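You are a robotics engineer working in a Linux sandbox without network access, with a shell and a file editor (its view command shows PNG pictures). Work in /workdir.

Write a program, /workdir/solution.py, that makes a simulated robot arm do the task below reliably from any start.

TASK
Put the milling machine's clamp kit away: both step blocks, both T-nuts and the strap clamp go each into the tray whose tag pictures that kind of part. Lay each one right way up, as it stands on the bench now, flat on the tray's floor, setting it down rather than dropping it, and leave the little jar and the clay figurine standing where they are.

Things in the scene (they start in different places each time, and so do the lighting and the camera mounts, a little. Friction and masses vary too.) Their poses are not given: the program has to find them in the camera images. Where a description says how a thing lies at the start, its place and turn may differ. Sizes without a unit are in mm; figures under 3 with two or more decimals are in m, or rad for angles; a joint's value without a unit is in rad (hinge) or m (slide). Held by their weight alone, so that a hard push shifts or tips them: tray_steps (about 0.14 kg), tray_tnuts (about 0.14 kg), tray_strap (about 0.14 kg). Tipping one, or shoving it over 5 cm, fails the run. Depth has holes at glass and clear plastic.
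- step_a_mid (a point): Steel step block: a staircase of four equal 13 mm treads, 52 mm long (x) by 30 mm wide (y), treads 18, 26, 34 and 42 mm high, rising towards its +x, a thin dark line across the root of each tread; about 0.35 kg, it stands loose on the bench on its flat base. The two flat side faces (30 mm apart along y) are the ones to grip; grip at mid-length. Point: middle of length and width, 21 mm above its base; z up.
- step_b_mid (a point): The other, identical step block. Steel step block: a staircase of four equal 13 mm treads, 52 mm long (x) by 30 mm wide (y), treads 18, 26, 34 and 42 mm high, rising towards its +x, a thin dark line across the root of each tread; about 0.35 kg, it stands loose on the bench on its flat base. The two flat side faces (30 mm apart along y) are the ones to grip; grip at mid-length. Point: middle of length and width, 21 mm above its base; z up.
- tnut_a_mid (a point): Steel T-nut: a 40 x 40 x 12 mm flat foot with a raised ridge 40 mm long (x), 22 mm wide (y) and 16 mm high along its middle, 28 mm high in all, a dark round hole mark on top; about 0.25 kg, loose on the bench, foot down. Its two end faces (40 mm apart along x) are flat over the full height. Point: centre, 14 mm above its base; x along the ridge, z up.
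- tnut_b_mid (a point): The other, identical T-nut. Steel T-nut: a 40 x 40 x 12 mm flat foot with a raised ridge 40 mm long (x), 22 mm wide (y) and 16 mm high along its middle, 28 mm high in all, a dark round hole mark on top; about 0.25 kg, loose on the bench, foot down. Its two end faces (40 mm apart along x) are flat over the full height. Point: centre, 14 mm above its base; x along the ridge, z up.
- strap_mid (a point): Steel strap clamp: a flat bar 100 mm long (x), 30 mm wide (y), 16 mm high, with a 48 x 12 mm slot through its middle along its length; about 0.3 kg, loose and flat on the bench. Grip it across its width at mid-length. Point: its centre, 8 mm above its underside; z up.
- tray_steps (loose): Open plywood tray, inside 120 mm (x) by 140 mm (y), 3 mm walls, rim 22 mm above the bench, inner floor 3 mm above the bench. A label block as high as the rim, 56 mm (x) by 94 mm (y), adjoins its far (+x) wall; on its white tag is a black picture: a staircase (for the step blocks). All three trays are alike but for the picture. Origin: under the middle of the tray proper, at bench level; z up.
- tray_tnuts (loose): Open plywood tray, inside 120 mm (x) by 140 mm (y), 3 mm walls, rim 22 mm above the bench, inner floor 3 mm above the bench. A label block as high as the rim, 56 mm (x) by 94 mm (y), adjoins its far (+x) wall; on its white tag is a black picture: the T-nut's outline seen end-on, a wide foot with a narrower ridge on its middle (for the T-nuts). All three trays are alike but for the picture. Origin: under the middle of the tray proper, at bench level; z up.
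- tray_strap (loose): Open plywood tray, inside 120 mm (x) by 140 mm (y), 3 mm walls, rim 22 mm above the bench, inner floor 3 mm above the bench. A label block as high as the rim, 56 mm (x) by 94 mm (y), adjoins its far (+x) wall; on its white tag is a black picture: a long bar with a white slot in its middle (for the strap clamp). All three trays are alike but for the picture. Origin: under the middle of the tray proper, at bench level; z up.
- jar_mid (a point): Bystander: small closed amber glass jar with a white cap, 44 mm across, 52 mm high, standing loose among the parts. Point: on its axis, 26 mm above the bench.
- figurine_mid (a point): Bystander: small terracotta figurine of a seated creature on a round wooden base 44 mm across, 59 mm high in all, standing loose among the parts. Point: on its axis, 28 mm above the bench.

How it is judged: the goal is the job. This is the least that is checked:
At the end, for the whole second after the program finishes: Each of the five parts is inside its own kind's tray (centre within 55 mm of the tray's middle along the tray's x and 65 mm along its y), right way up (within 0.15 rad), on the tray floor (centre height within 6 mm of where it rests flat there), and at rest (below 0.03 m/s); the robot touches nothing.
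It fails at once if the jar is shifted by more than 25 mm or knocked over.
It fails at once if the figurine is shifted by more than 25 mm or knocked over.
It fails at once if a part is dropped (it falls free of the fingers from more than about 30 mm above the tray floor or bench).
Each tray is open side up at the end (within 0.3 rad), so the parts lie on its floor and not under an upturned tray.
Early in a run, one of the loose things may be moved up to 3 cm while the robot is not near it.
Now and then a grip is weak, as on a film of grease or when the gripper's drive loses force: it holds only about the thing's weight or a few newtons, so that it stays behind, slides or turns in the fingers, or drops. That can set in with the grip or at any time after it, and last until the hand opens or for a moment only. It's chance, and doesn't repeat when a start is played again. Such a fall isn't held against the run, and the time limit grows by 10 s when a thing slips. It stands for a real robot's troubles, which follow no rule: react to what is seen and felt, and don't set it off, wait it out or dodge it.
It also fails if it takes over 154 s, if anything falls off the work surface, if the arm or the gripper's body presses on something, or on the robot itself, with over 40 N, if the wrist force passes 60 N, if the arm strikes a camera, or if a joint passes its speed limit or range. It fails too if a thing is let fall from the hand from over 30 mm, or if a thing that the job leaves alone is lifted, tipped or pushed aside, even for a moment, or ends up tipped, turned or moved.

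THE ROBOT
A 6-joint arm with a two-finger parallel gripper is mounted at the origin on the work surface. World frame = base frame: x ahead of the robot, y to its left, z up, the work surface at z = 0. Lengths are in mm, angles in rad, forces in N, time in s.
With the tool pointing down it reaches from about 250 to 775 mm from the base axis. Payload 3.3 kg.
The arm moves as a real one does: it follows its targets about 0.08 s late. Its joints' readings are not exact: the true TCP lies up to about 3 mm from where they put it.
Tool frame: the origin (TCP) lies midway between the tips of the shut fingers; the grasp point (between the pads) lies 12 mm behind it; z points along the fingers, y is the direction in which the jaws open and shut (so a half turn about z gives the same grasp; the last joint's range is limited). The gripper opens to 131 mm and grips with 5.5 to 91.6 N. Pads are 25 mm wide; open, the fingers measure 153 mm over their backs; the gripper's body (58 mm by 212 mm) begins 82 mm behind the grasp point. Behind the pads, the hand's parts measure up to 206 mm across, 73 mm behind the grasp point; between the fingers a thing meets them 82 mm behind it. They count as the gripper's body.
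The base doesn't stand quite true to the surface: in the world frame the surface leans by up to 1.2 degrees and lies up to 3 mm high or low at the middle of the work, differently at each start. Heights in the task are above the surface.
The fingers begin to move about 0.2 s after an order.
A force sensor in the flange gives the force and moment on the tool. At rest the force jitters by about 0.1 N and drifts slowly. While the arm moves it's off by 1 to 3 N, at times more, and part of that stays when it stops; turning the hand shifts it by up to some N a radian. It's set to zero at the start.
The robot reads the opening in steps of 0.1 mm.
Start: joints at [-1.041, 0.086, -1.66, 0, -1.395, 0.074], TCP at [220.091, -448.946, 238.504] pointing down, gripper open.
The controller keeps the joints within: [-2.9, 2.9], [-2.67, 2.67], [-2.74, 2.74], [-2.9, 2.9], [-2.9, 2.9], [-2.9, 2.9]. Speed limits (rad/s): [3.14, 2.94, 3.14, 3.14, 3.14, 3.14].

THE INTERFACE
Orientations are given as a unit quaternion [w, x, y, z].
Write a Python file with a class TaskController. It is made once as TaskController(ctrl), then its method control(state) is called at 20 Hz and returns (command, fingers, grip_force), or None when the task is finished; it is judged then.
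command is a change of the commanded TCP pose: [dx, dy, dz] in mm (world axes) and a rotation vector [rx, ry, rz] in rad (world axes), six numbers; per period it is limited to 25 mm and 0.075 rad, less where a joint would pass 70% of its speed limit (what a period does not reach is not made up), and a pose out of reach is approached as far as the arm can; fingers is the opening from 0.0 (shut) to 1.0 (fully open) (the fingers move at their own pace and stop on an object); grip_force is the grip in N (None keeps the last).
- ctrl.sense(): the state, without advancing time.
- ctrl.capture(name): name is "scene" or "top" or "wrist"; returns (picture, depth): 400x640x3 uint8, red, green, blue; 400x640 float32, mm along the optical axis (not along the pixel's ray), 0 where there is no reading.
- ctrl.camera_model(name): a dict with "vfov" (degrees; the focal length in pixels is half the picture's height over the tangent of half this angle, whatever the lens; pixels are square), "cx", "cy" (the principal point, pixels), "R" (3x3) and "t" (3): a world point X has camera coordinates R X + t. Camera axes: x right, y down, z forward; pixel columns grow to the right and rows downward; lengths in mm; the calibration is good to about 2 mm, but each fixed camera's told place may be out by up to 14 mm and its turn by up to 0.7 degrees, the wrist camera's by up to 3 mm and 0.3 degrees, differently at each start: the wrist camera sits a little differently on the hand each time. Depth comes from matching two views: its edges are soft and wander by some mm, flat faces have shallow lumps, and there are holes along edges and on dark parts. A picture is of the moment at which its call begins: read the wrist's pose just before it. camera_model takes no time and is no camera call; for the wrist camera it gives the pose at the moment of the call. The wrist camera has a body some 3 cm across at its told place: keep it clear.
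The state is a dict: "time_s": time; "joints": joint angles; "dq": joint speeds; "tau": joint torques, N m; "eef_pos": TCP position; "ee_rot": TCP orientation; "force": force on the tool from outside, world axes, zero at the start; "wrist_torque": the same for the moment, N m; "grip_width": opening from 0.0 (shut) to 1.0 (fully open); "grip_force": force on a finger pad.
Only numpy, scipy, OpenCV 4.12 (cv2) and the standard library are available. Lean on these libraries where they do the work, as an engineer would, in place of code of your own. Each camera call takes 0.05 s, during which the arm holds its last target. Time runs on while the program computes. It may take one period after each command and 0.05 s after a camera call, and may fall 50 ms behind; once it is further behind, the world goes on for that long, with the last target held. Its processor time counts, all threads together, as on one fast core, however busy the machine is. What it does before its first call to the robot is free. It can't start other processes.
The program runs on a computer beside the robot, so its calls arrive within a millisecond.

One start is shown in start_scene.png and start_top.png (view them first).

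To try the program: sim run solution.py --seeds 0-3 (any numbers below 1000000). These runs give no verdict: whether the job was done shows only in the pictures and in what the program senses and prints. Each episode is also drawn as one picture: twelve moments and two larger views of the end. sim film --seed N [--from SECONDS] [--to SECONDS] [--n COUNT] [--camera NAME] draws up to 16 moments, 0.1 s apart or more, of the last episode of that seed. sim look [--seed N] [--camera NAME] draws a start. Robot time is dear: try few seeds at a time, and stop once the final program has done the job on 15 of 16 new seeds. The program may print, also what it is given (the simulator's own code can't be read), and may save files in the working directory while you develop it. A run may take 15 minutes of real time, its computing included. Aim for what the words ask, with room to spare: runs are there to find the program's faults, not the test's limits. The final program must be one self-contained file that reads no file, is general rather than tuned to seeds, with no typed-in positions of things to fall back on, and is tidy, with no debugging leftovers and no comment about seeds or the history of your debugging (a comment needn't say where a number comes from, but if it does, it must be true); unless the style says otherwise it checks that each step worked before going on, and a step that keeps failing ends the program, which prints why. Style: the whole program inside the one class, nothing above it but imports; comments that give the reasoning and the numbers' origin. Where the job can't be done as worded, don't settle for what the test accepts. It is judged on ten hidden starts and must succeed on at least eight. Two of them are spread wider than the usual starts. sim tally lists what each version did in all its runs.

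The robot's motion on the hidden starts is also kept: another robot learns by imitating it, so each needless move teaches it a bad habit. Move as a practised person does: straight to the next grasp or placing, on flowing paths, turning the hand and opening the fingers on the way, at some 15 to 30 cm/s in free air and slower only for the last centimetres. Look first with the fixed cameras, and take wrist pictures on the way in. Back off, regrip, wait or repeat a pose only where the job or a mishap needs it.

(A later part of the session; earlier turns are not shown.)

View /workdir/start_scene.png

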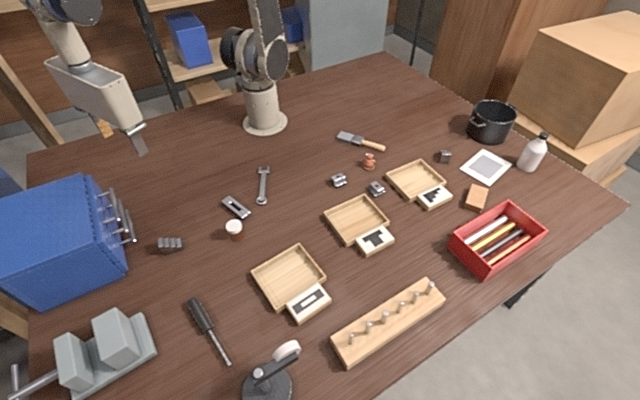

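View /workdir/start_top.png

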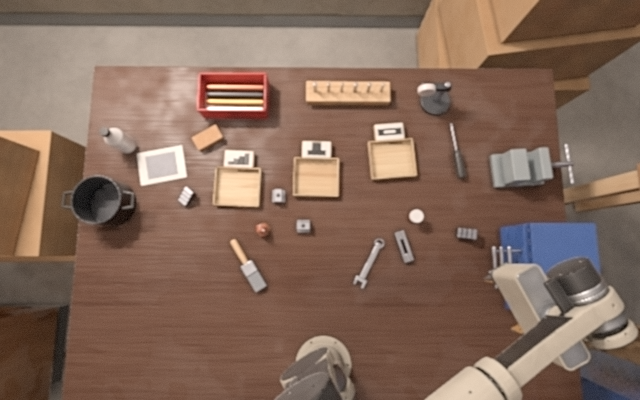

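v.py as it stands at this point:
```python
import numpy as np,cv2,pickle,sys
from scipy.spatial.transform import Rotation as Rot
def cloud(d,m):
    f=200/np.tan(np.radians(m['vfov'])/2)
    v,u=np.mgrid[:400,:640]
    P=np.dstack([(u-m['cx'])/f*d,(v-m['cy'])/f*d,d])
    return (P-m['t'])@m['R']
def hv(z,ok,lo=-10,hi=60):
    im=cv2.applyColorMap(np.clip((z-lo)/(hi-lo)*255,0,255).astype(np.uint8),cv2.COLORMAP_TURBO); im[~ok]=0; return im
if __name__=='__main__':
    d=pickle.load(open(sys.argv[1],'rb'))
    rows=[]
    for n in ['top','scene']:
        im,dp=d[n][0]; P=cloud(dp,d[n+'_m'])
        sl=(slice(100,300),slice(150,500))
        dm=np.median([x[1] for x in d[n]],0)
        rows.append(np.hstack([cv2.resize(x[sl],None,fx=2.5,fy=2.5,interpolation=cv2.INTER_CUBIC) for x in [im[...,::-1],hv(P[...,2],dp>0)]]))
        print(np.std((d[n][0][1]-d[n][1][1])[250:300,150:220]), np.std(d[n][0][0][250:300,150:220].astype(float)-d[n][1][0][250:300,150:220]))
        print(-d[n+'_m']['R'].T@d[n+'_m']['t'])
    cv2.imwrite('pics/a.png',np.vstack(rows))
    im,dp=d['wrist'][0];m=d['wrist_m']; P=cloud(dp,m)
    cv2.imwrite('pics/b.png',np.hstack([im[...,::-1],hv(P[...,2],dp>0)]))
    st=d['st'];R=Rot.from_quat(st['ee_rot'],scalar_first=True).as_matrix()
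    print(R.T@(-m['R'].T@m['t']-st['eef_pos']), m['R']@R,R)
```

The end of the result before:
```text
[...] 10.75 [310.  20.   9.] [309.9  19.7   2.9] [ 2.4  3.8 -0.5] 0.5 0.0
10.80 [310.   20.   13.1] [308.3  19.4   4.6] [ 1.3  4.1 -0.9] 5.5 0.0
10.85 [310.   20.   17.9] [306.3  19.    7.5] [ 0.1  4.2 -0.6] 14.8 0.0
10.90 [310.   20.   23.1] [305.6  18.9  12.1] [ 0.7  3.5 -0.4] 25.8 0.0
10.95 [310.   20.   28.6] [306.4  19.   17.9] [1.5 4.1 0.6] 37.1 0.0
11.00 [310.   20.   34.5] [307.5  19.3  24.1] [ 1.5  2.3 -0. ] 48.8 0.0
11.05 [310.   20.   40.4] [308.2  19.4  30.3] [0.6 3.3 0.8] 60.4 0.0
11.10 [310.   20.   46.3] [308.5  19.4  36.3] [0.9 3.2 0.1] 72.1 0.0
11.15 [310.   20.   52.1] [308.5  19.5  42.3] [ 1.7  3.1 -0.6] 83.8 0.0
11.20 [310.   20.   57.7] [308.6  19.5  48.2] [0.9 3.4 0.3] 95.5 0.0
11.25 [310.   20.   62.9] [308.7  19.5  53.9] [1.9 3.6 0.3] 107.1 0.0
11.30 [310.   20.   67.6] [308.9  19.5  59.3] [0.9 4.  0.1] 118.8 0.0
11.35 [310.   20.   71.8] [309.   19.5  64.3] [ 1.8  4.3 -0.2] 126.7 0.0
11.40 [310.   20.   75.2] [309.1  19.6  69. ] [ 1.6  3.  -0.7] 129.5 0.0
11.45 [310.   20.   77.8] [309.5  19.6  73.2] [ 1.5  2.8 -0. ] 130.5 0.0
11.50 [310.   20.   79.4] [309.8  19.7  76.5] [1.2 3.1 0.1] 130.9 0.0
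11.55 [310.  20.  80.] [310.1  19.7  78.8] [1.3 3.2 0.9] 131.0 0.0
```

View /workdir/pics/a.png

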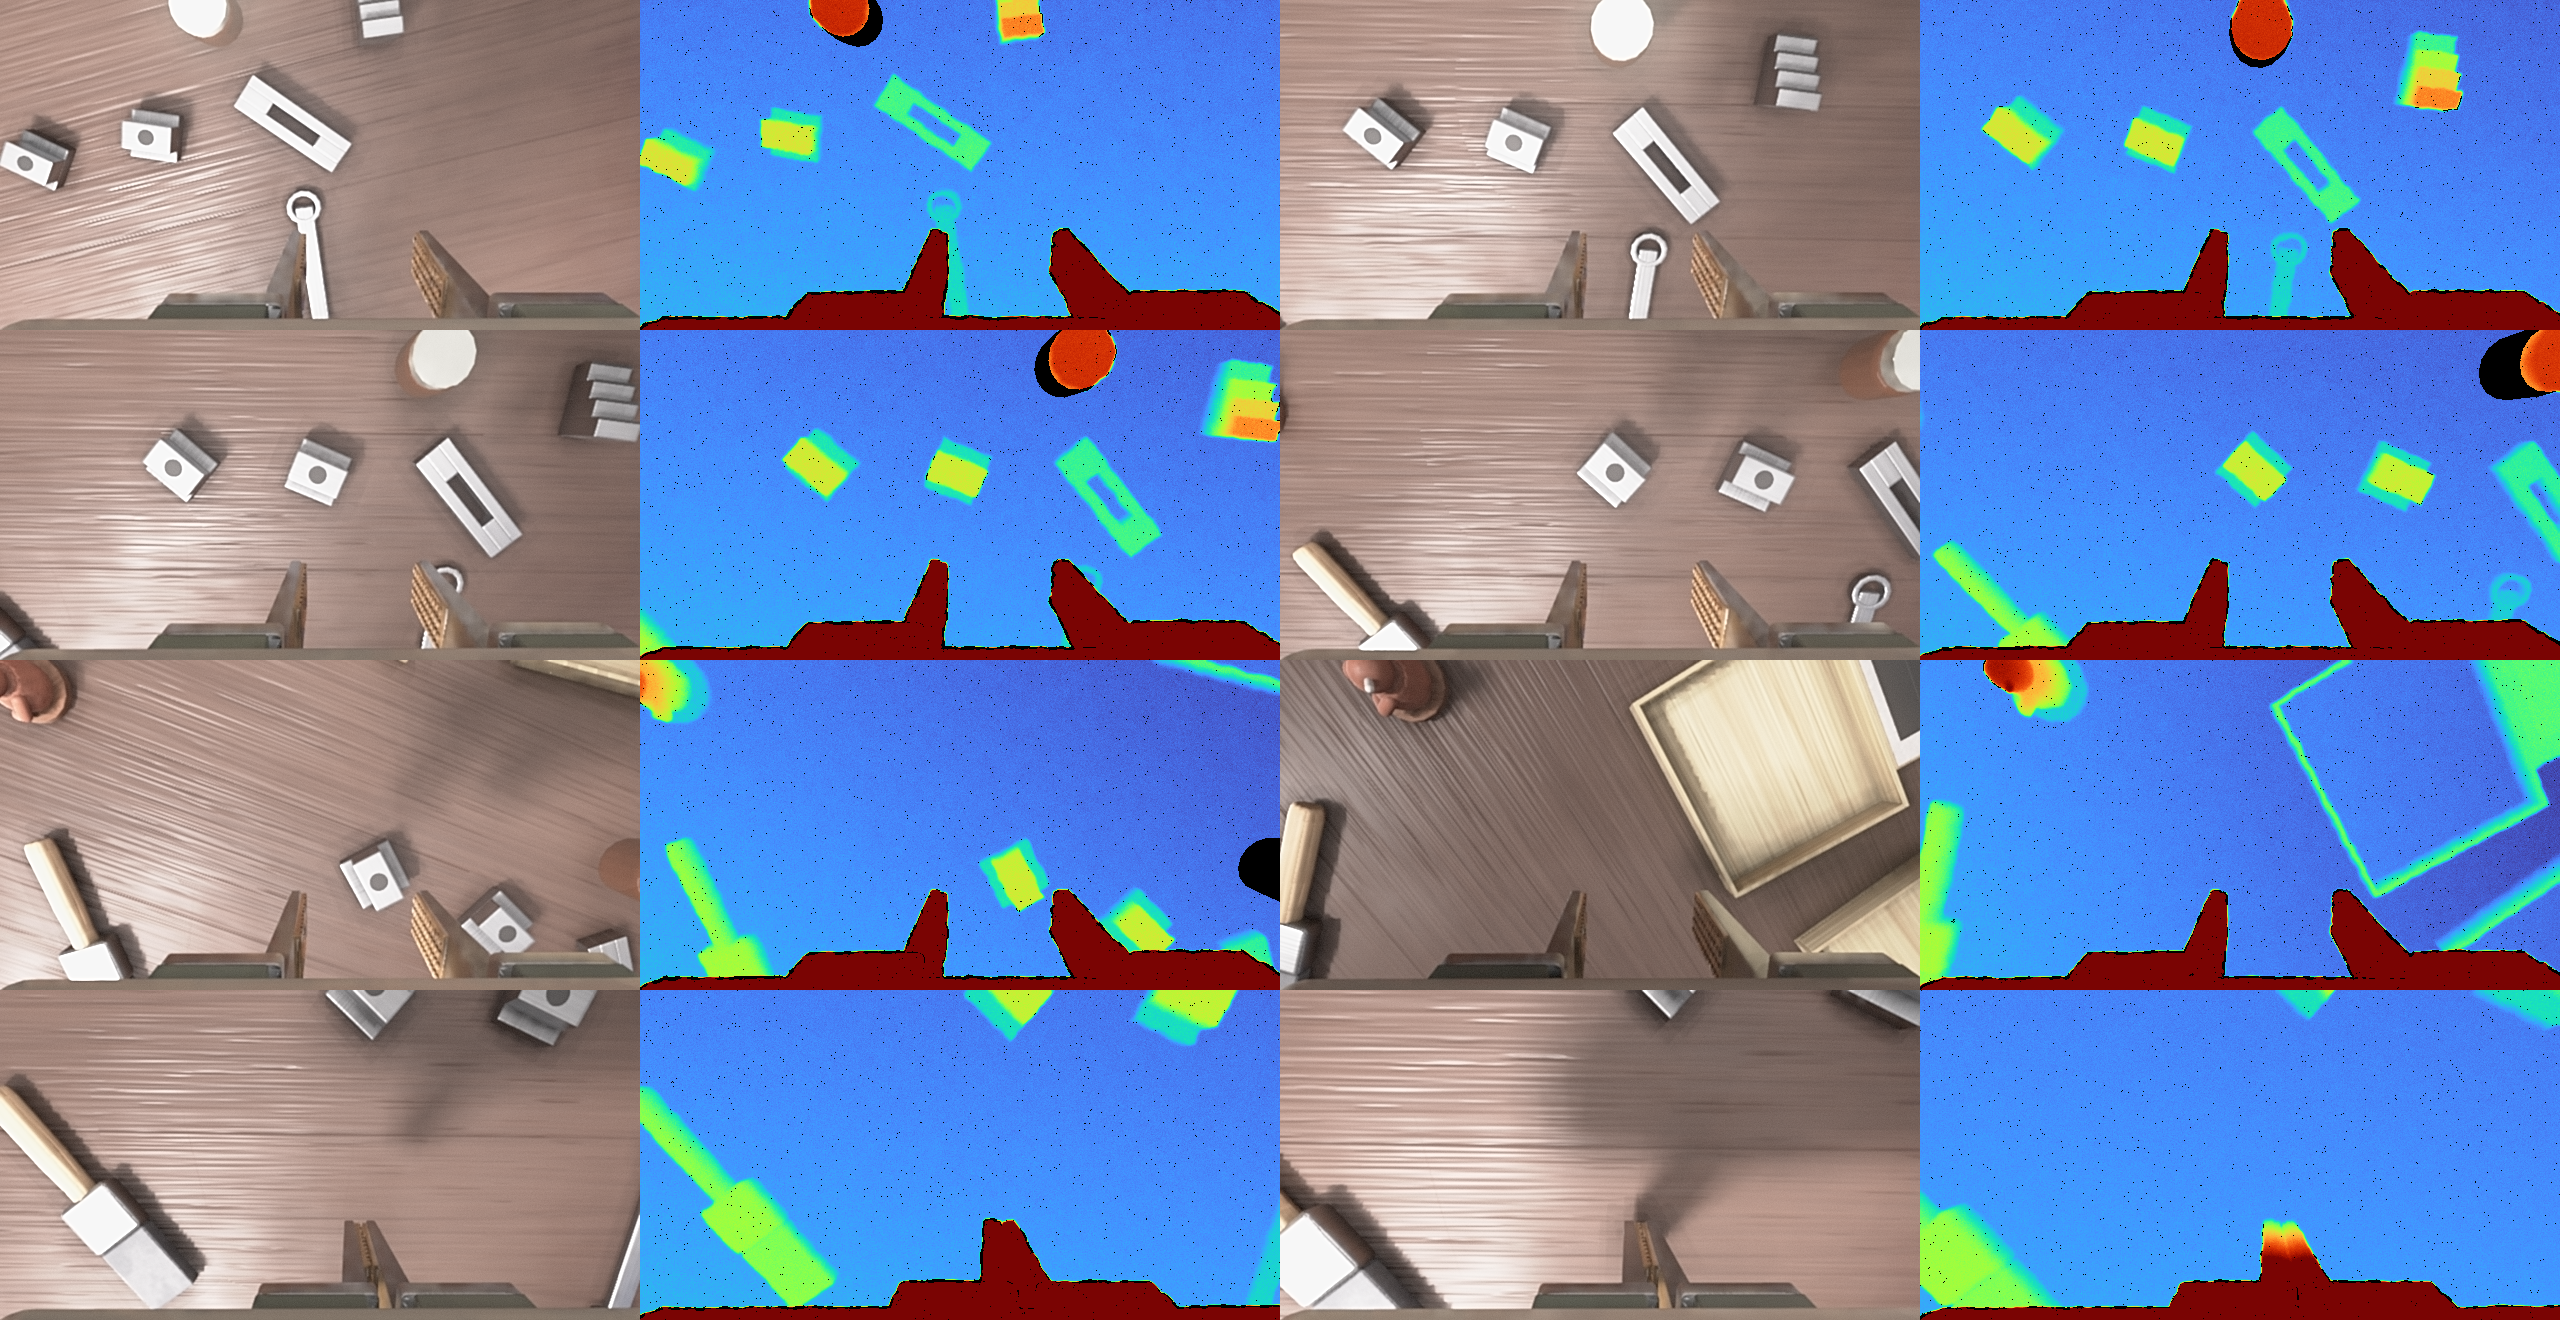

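```bash
cd /workdir; cat > v3.py <<'E'
from v import *
import glob
log,pics=pickle.load(open('data/move.pkl','rb'))
np.set_printoptions(precision=2,suppress=True,linewidth=200)
def plane(P):
    A=np.c_[np.ones(len(P)),P[:,0]-310,P[:,1]-20];k=np.abs(P[:,2])<25
    for t in [10,5,3,2,2]:
        c=np.linalg.lstsq(A[k],P[k,2],rcond=None)[0];k=np.abs(A@c-P[:,2])<t
    return c,(A@c-P[:,2])[k].std()
res=[]
for st,m,(im,dp) in pics:
    P=cloud(dp,m);c,s=plane(P[dp>0][::7]);print(st['eef_pos'],c*[1,1000,1000],s)
    res.append(hv(P[...,2]-c[0]-c[1]*(P[...,0]-310)-c[2]*(P[...,1]-20),dp>0,-3,3))
cv2.imwrite('pics/b.png',np.vstack([np.hstack(res[:2]),np.hstack(res[6:])]))
for k in (1,6):
  st,m,(im,dp)=pics[k];R=Rot.from_quat(st['ee_rot'],scalar_first=True).as_matrix()
  T=((cloud(dp,m)-st['eef_pos'])@R)[cv2.erode((dp>0).astype(np.uint8),np.ones((3,3)))>0]
  for z in range(0,-100,-6):
    for sg in (1,-1):
        q=T[(abs(T[:,2]-z)<3)&(T[:,1]*sg>0)]
        if len(q)>5: print(z,np.percentile(q[:,0],[2,50,98]),np.percentile(q[:,1],[1,99]),end=' | ')
    print()
ims=[]
for f in sorted(glob.glob('data/p*pkl'))[:9]:
    d=pickle.load(open(f,'rb'));im,dp=d['top'][0];P=cloud(dp,d['top_m'])
    G=np.full((300,450),-50.,np.float32);i=((900-P[...,0])/3.5).astype(int);j=((800-P[...,1])/3.5).astype(int)
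    k=(dp>0)&(i>=0)&(i<300)&(j>=0)&(j<450);np.maximum.at(G,(i[k],j[k]),P[...,2][k])
    g=hv(G,G>-50,-10,290)
    for x in range(0,900,100):cv2.line(g,(0,int((900-x)/3.5)),(450,int((900-x)/3.5)),(90,90,90))
    for y in range(-700,800,100):cv2.line(g,(int((800-y)/3.5),0),(int((800-y)/3.5),300),(90,90,90))
    ims.append(g)
cv2.imwrite('pics/a.png',cv2.resize(np.vstack([np.hstack(ims[i:i+3]) for i in (0,3,6)]),None,fx=1.4,fy=1.4))
d=pickle.load(open(glob.glob('data/p0*')[0],'rb'))
a=[x[1][250:300,150:220] for x in d['top']];k=(a[0]>0)&(a[1]>0);print((a[0]-a[1])[k].std()/1.41)
E
python3 v3.py
```

View /workdir/pics/a.png

View /workdir/pics/b.png

```text
[ 359.18 -241.16  157.71] [  5.7  -18.13   6.53] 0.7369271024573515
[ 399.85 -179.89  130.33] [  5.36 -19.53   5.9 ] 0.7202117419565278
[ 399.63 -116.8   122.15] [  4.91 -20.22   5.69] 0.7188277303640438
[400.02   0.2  110.29] [  4.19 -21.61   5.2 ] 0.7104110436943146
[447.27  33.34 100.05] [  4.48 -22.37   4.13] 0.7005961313007542
[539.95  99.46  80.42] [  4.06 -14.68   2.43] 0.9756058305776557
[311.1   20.18  81.16] [  3.39 -22.03   5.05] 0.6847244700545656
[309.13  19.61  14.61] [  3.66 -21.72   4.54] 0.6459287583616795
0 [-13.31  -3.6    8.71] [25.63 53.4 ] | 
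-6 [-11.2    9.43  11.54] [24.65 34.55] | -6 [ 8.88 10.7  11.41] [-37.24 -30.81] | 
-12 [-10.03   7.76  11.66] [24.24 48.21] | -12 [ 1.93 10.99 11.59] [-76.27 -30.6 ] | 
-18 [-8.99  7.02 11.5 ] [24.05 34.99] | -18 [-2.32 10.78 11.56] [-37.86 -30.27] | 
-24 [-8.5   6.05 11.92] [23.88 38.73] | -24 [-21.78  10.77  11.5 ] [-140.39  -30.29] | 
-30 [-9.15  8.34 12.15] [23.97 35.52] | -30 [-5.33 10.81 11.58] [-39.48 -30.08] | 
-36 [-8.96  7.35 11.47] [24.3 33.8] | -36 [ 0.12 10.65 11.43] [-40.41 -30.12] | 
-42 [-8.9   6.99 11.58] [24.21 35.86] | -42 [-10.61  10.73  11.48] [-41.32 -30.05] | 
-48 [-7.88  4.86 11.71] [24.15 34.26] | -48 [-7.01  9.45 11.74] [-40.21 -30.1 ] | 
-54 [-6.03  5.58 11.67] [25.11 34.38] | -54 [-5.48  9.63 11.81] [-41.6  -30.98] | 
-60 [-2.02 10.46 11.7 ] [25.15 34.74] | -60 [-0.46 11.09 11.86] [-86.53 -32.84] | 
-66 [ 2.04 10.92 11.85] [26.64 34.98] | -66 [ 2.15 11.33 12.54] [-117.24  -32.94] | 
-72 [ 4.94 11.15 13.21] [17.58 33.9 ] | -72 [ 5.21 11.27 16.01] [-112.35  -32.56] | 
-78 [ 9.1  11.5  19.53] [21.89 65.73] | -78 [ 9.19 13.7  19.59] [-77.15 -32.82] | 
-84 [12.9  22.22 23.22] [22.2  63.53] | -84 [13.14 22.22 23.07] [-94.51 -31.69] | 
-90 [18.05 22.88 23.65] [21.81 60.52] | -90 [19.2  22.79 23.56] [-66.55 -33.22] | 
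-96 [20.78 23.13 23.83] [17.25 60.27] | -96 [20.79 22.93 23.67] [-82.19 -32.59] | 
0 [-17.91   9.01  10.24] [ 0.31 54.77] | 
-6 [-22.5   10.66  11.3 ] [ 0.09 52.87] | -6 [ 8.9  10.93 11.72] [-9.87 -0.24] | 
-12 [10.59 11.14 11.64] [0.13 4.43] | -12 [-31.56  10.84  11.8 ] [-151.13   -0.09] | 
-18 [-16.02  11.37  11.83] [ 0.18 64.89] | -18 [-29.74  10.96  12.04] [-171.22   -0.07] | 
-24 [-14.24  11.4   11.84] [ 0.08 70.47] | -24 [ 9.21 10.99 11.93] [-11.24  -0.2 ] | 
-30 [ 5.59 11.37 12.19] [ 0.08 15.78] | -30 [ 9.03 10.94 11.94] [-15.29  -0.18] | 
-36 [ 6.44 11.4  11.91] [ 0.03 21.76] | -36 [ 8.68 10.68 11.83] [-60.26  -0.06] | 
-42 [-1.04 11.34 11.95] [ 0.05 20.99] | -42 [ 9.28 10.89 11.92] [-13.04  -0.08] | 
-48 [10.4  11.39 11.91] [0.08 7.46] | -48 [ 3.34 10.52 11.87] [-13.35  -0.16] | 
-54 [ 2.64 11.02 11.86] [0.03 8.87] | -54 [ 3.84 10.85 11.91] [-13.74  -0.01] | 
-60 [ 2.49 11.07 11.89] [ 0.04 46.3 ] | -60 [ 0.25 11.34 12.06] [-39.06  -0.03] | 
-66 [ 4.63 11.15 12.75] [ 0.02 32.89] | -66 [ 1.77 11.3  13.64] [-73.43  -0.01] | 
-72 [ 6.37 11.2  16.27] [ 0.02 12.8 ] | -72 [ 4.15  9.33 17.03] [-128.29   -0.01] | 
-78 [ 9.5  11.59 19.61] [ 0.01 37.64] | -78 [ 8.35 17.68 20.33] [-95.77  -0.1 ] | 
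-84 [14.26 22.45 23.1 ] [ 0.09 35.41] | -84 [14.45 22.59 23.21] [-41.01  -0.16] | 
-90 [19.42 22.81 23.59] [ 0.08 33.22] | -90 [18.83 22.82 23.55] [-40.27  -0.1 ] | 
-96 [21.45 22.97 23.81] [ 2.   33.34] | -96 [21.19 22.93 23.74] [-81.2   -4.85] | 
2.4148335
```

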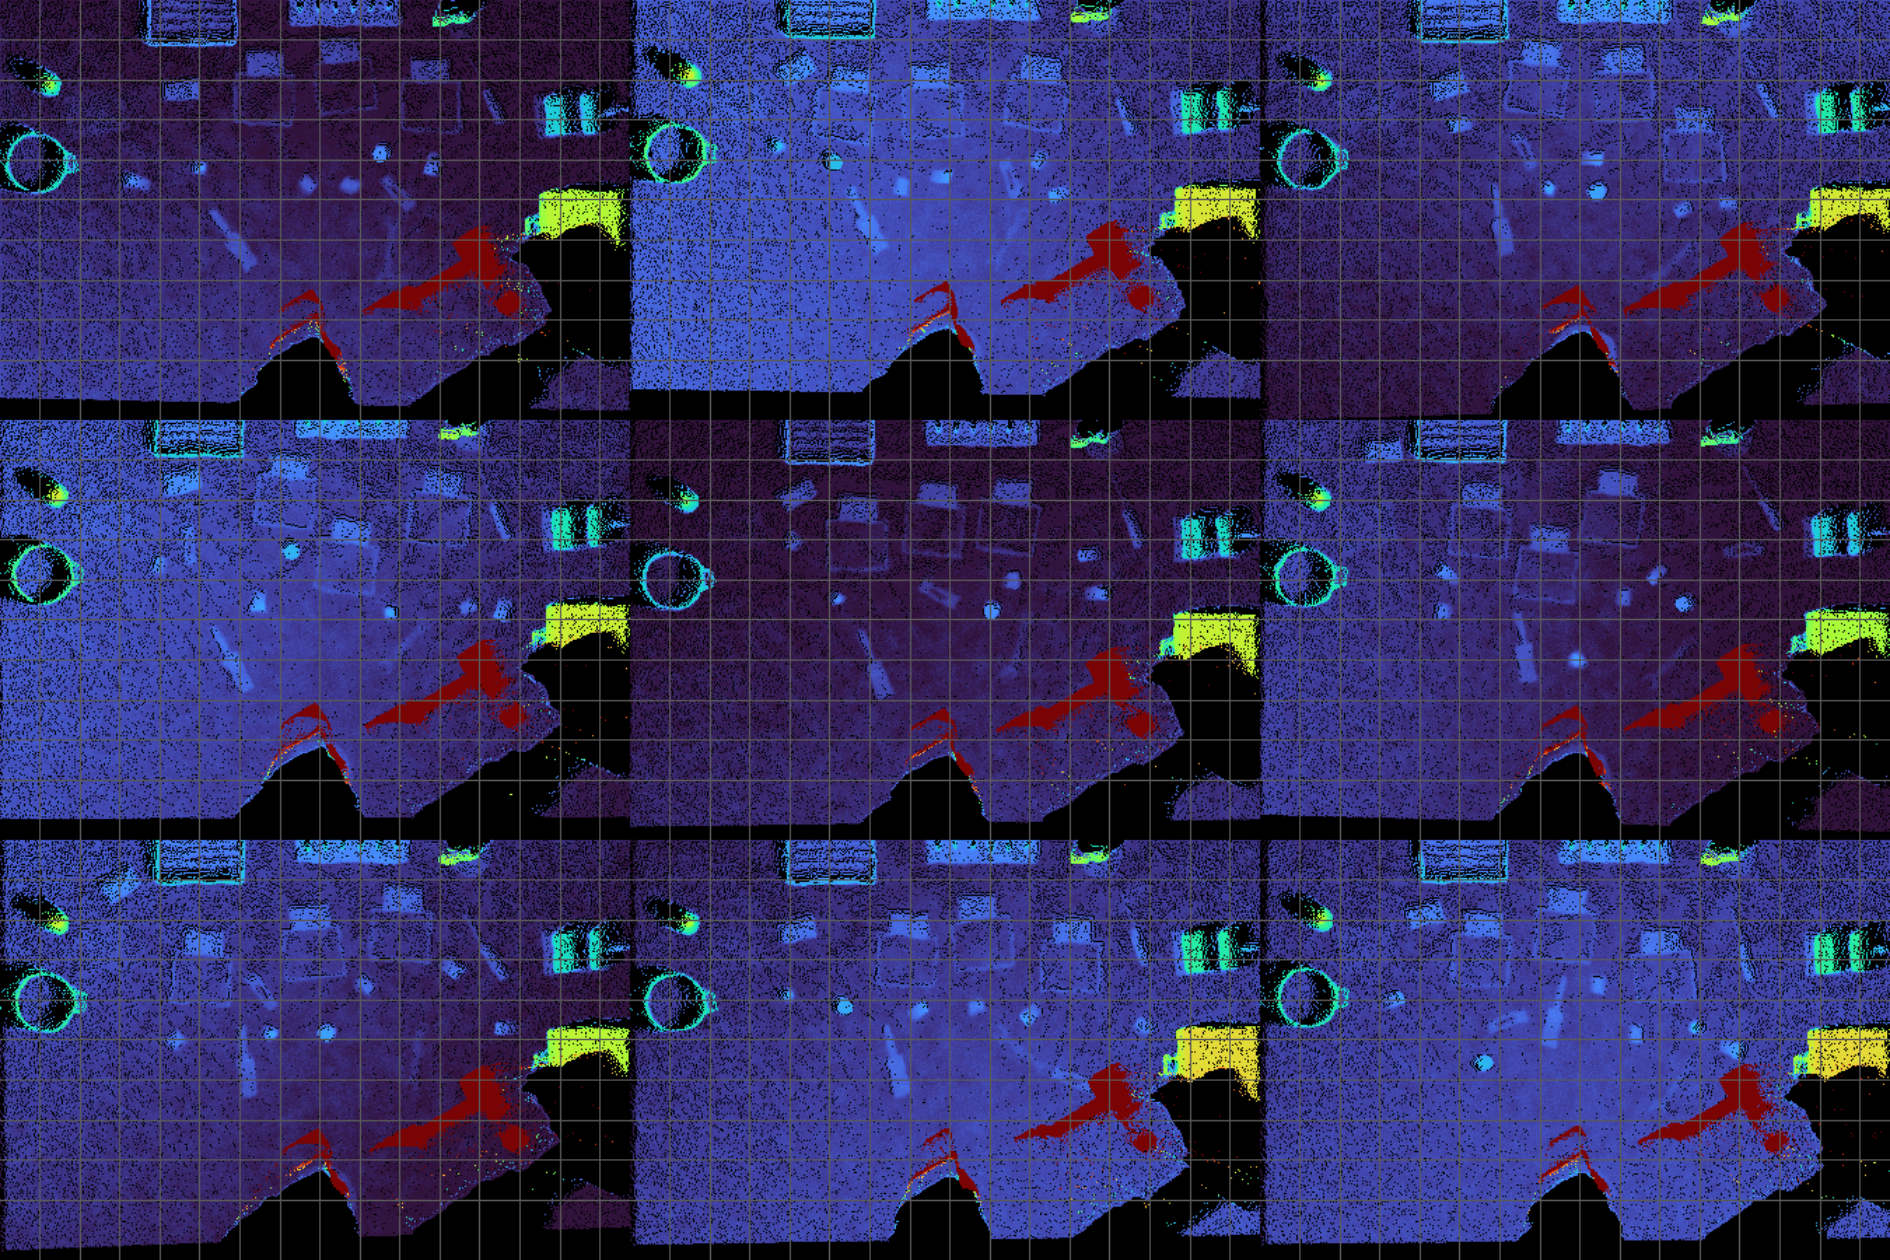

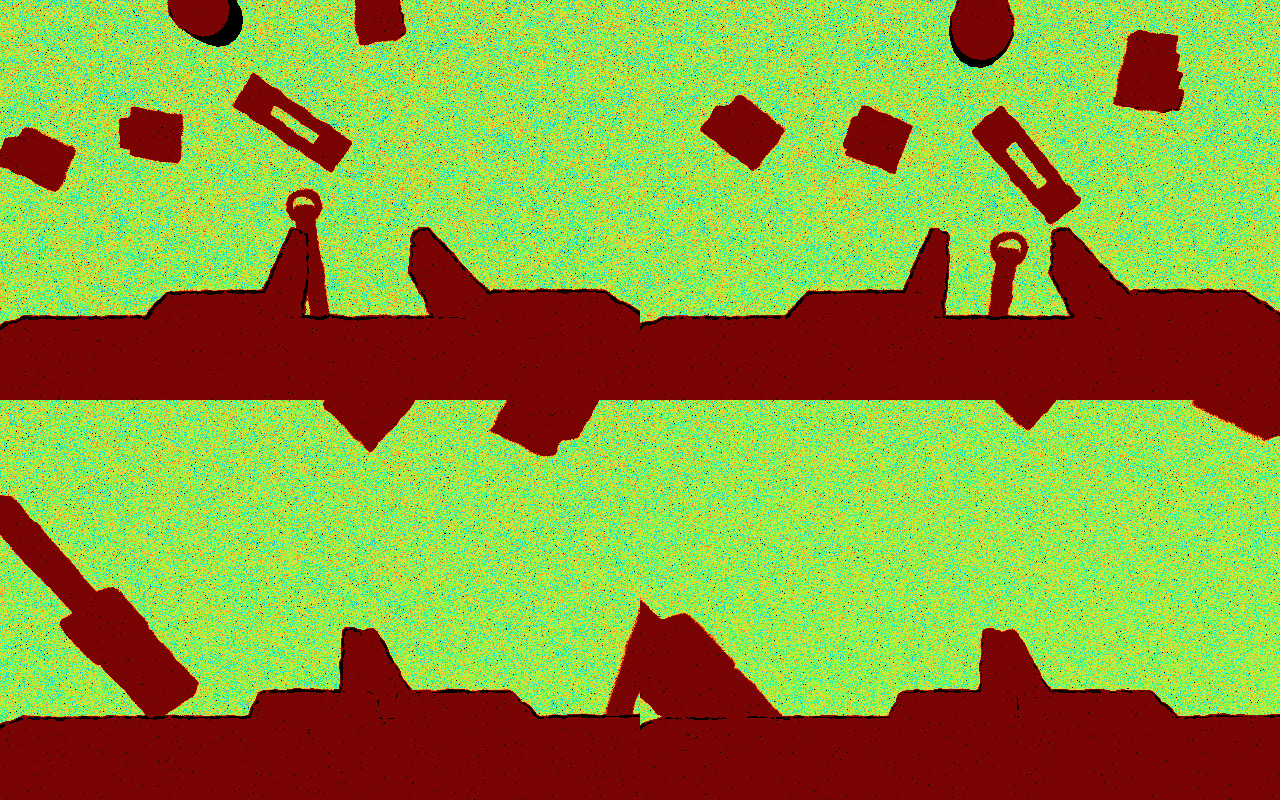

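```bash
cd /workdir; cat > v4.py <<'E'
from v import *
import glob
np.set_printoptions(precision=2,suppress=True,linewidth=200)
for f in sorted(glob.glob('data/p*pkl')):
    d=pickle.load(open(f,'rb'));im,dp=d['wrist'][0];m=d['wrist_m'];st=d['st']
    R=Rot.from_quat(st['ee_rot'],scalar_first=True).as_matrix()
    T=((cloud(dp,m)-st['eef_pos'])@R);ok=cv2.erode((dp>0).astype(np.uint8),np.ones((3,3)))>0
    q=T[ok];x,y,z=q.T
    pad=(abs(x)<6)&(z<-10)&(z>-45)&(abs(abs(y)-65.5)<6)
    fr=(x>6)&(x<18)&(z<-15)&(z>-55)&(abs(abs(y)-71)<8)
    side=(abs(y)<50)&(z<-88)&(z>-100)
    lip=(abs(y)<50)&(z<-60)&(z>-100)&(x>18)&(x<30)
    tip=(x>6)&(x<18)&(z<8)&(z>-15)&(abs(abs(y)-70)<8)
    print(f[5:8],(np.median(y[pad&(y>0)])+np.median(y[pad&(y<0)]))/2,np.median(y[pad&(y>0)])-np.median(y[pad&(y<0)]),np.percentile(x[fr],75),np.median(x[side]),np.percentile(z[lip],[90,98]),np.percentile(z[tip],[90,98]))
d=pickle.load(open(glob.glob('data/p0*')[0],'rb'))
im=np.mean([x[0] for x in d['top']],0).astype(np.uint8)
cv2.imwrite('pics/a.png',cv2.resize(im[105:155,260:430,::-1],None,fx=9,fy=9,interpolation=cv2.INTER_CUBIC))
E
python3 v4.py
```

View /workdir/pics/a.png

```text
p0_ -2.9645789266822575 131.7684827158704 11.177486609430213 22.118956497344072 [-92.55 -91.3 ] [-5.78 -1.24]
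p1_ -0.014820294172452009 131.19597505891105 10.720016433107066 21.380779246819554 [-93.78 -92.01] [-5.74 -1.49]
p2_ -0.6855863447883976 131.1258347180846 12.459647524550112 22.81672403563581 [-93.15 -90.71] [-5.87 -1.39]
p3_ -0.43740320161475665 130.97015197062888 10.181146307218746 20.85975249744886 [-93.78 -93.14] [-5.59 -3.47]
p4_ -0.6190687068629259 131.5278999817038 12.600274161764181 26.448627367916124 [-96.22 -87.63] [-3.6 -0.1]
p5_ 0.030428149351870104 131.62873727666476 13.924224756045732 27.02778848569151 [-91.51 -84.34] [-4.51 -0.99]
p6_ -1.717187636414664 130.94440485634337 12.458653768523307 22.573947745113188 [-92.44 -90.3 ] [-6.61 -3.88]
p7_ 0.11059540101157239 131.10752043382178 12.250185299638392 21.946921678604163 [-93.28 -91.53] [-7.01 -1.3 ]
p8_ -1.8610960521295752 130.63352762247746 11.774493197564116 21.39127172173333 [-93.4  -91.51] [-6.32 -1.37]
p9_ 0.49214189250378126 131.08994968780218 12.323790232756357 22.16625265673535 [-93.02 -90.78] [-6.27 -3.57]
```

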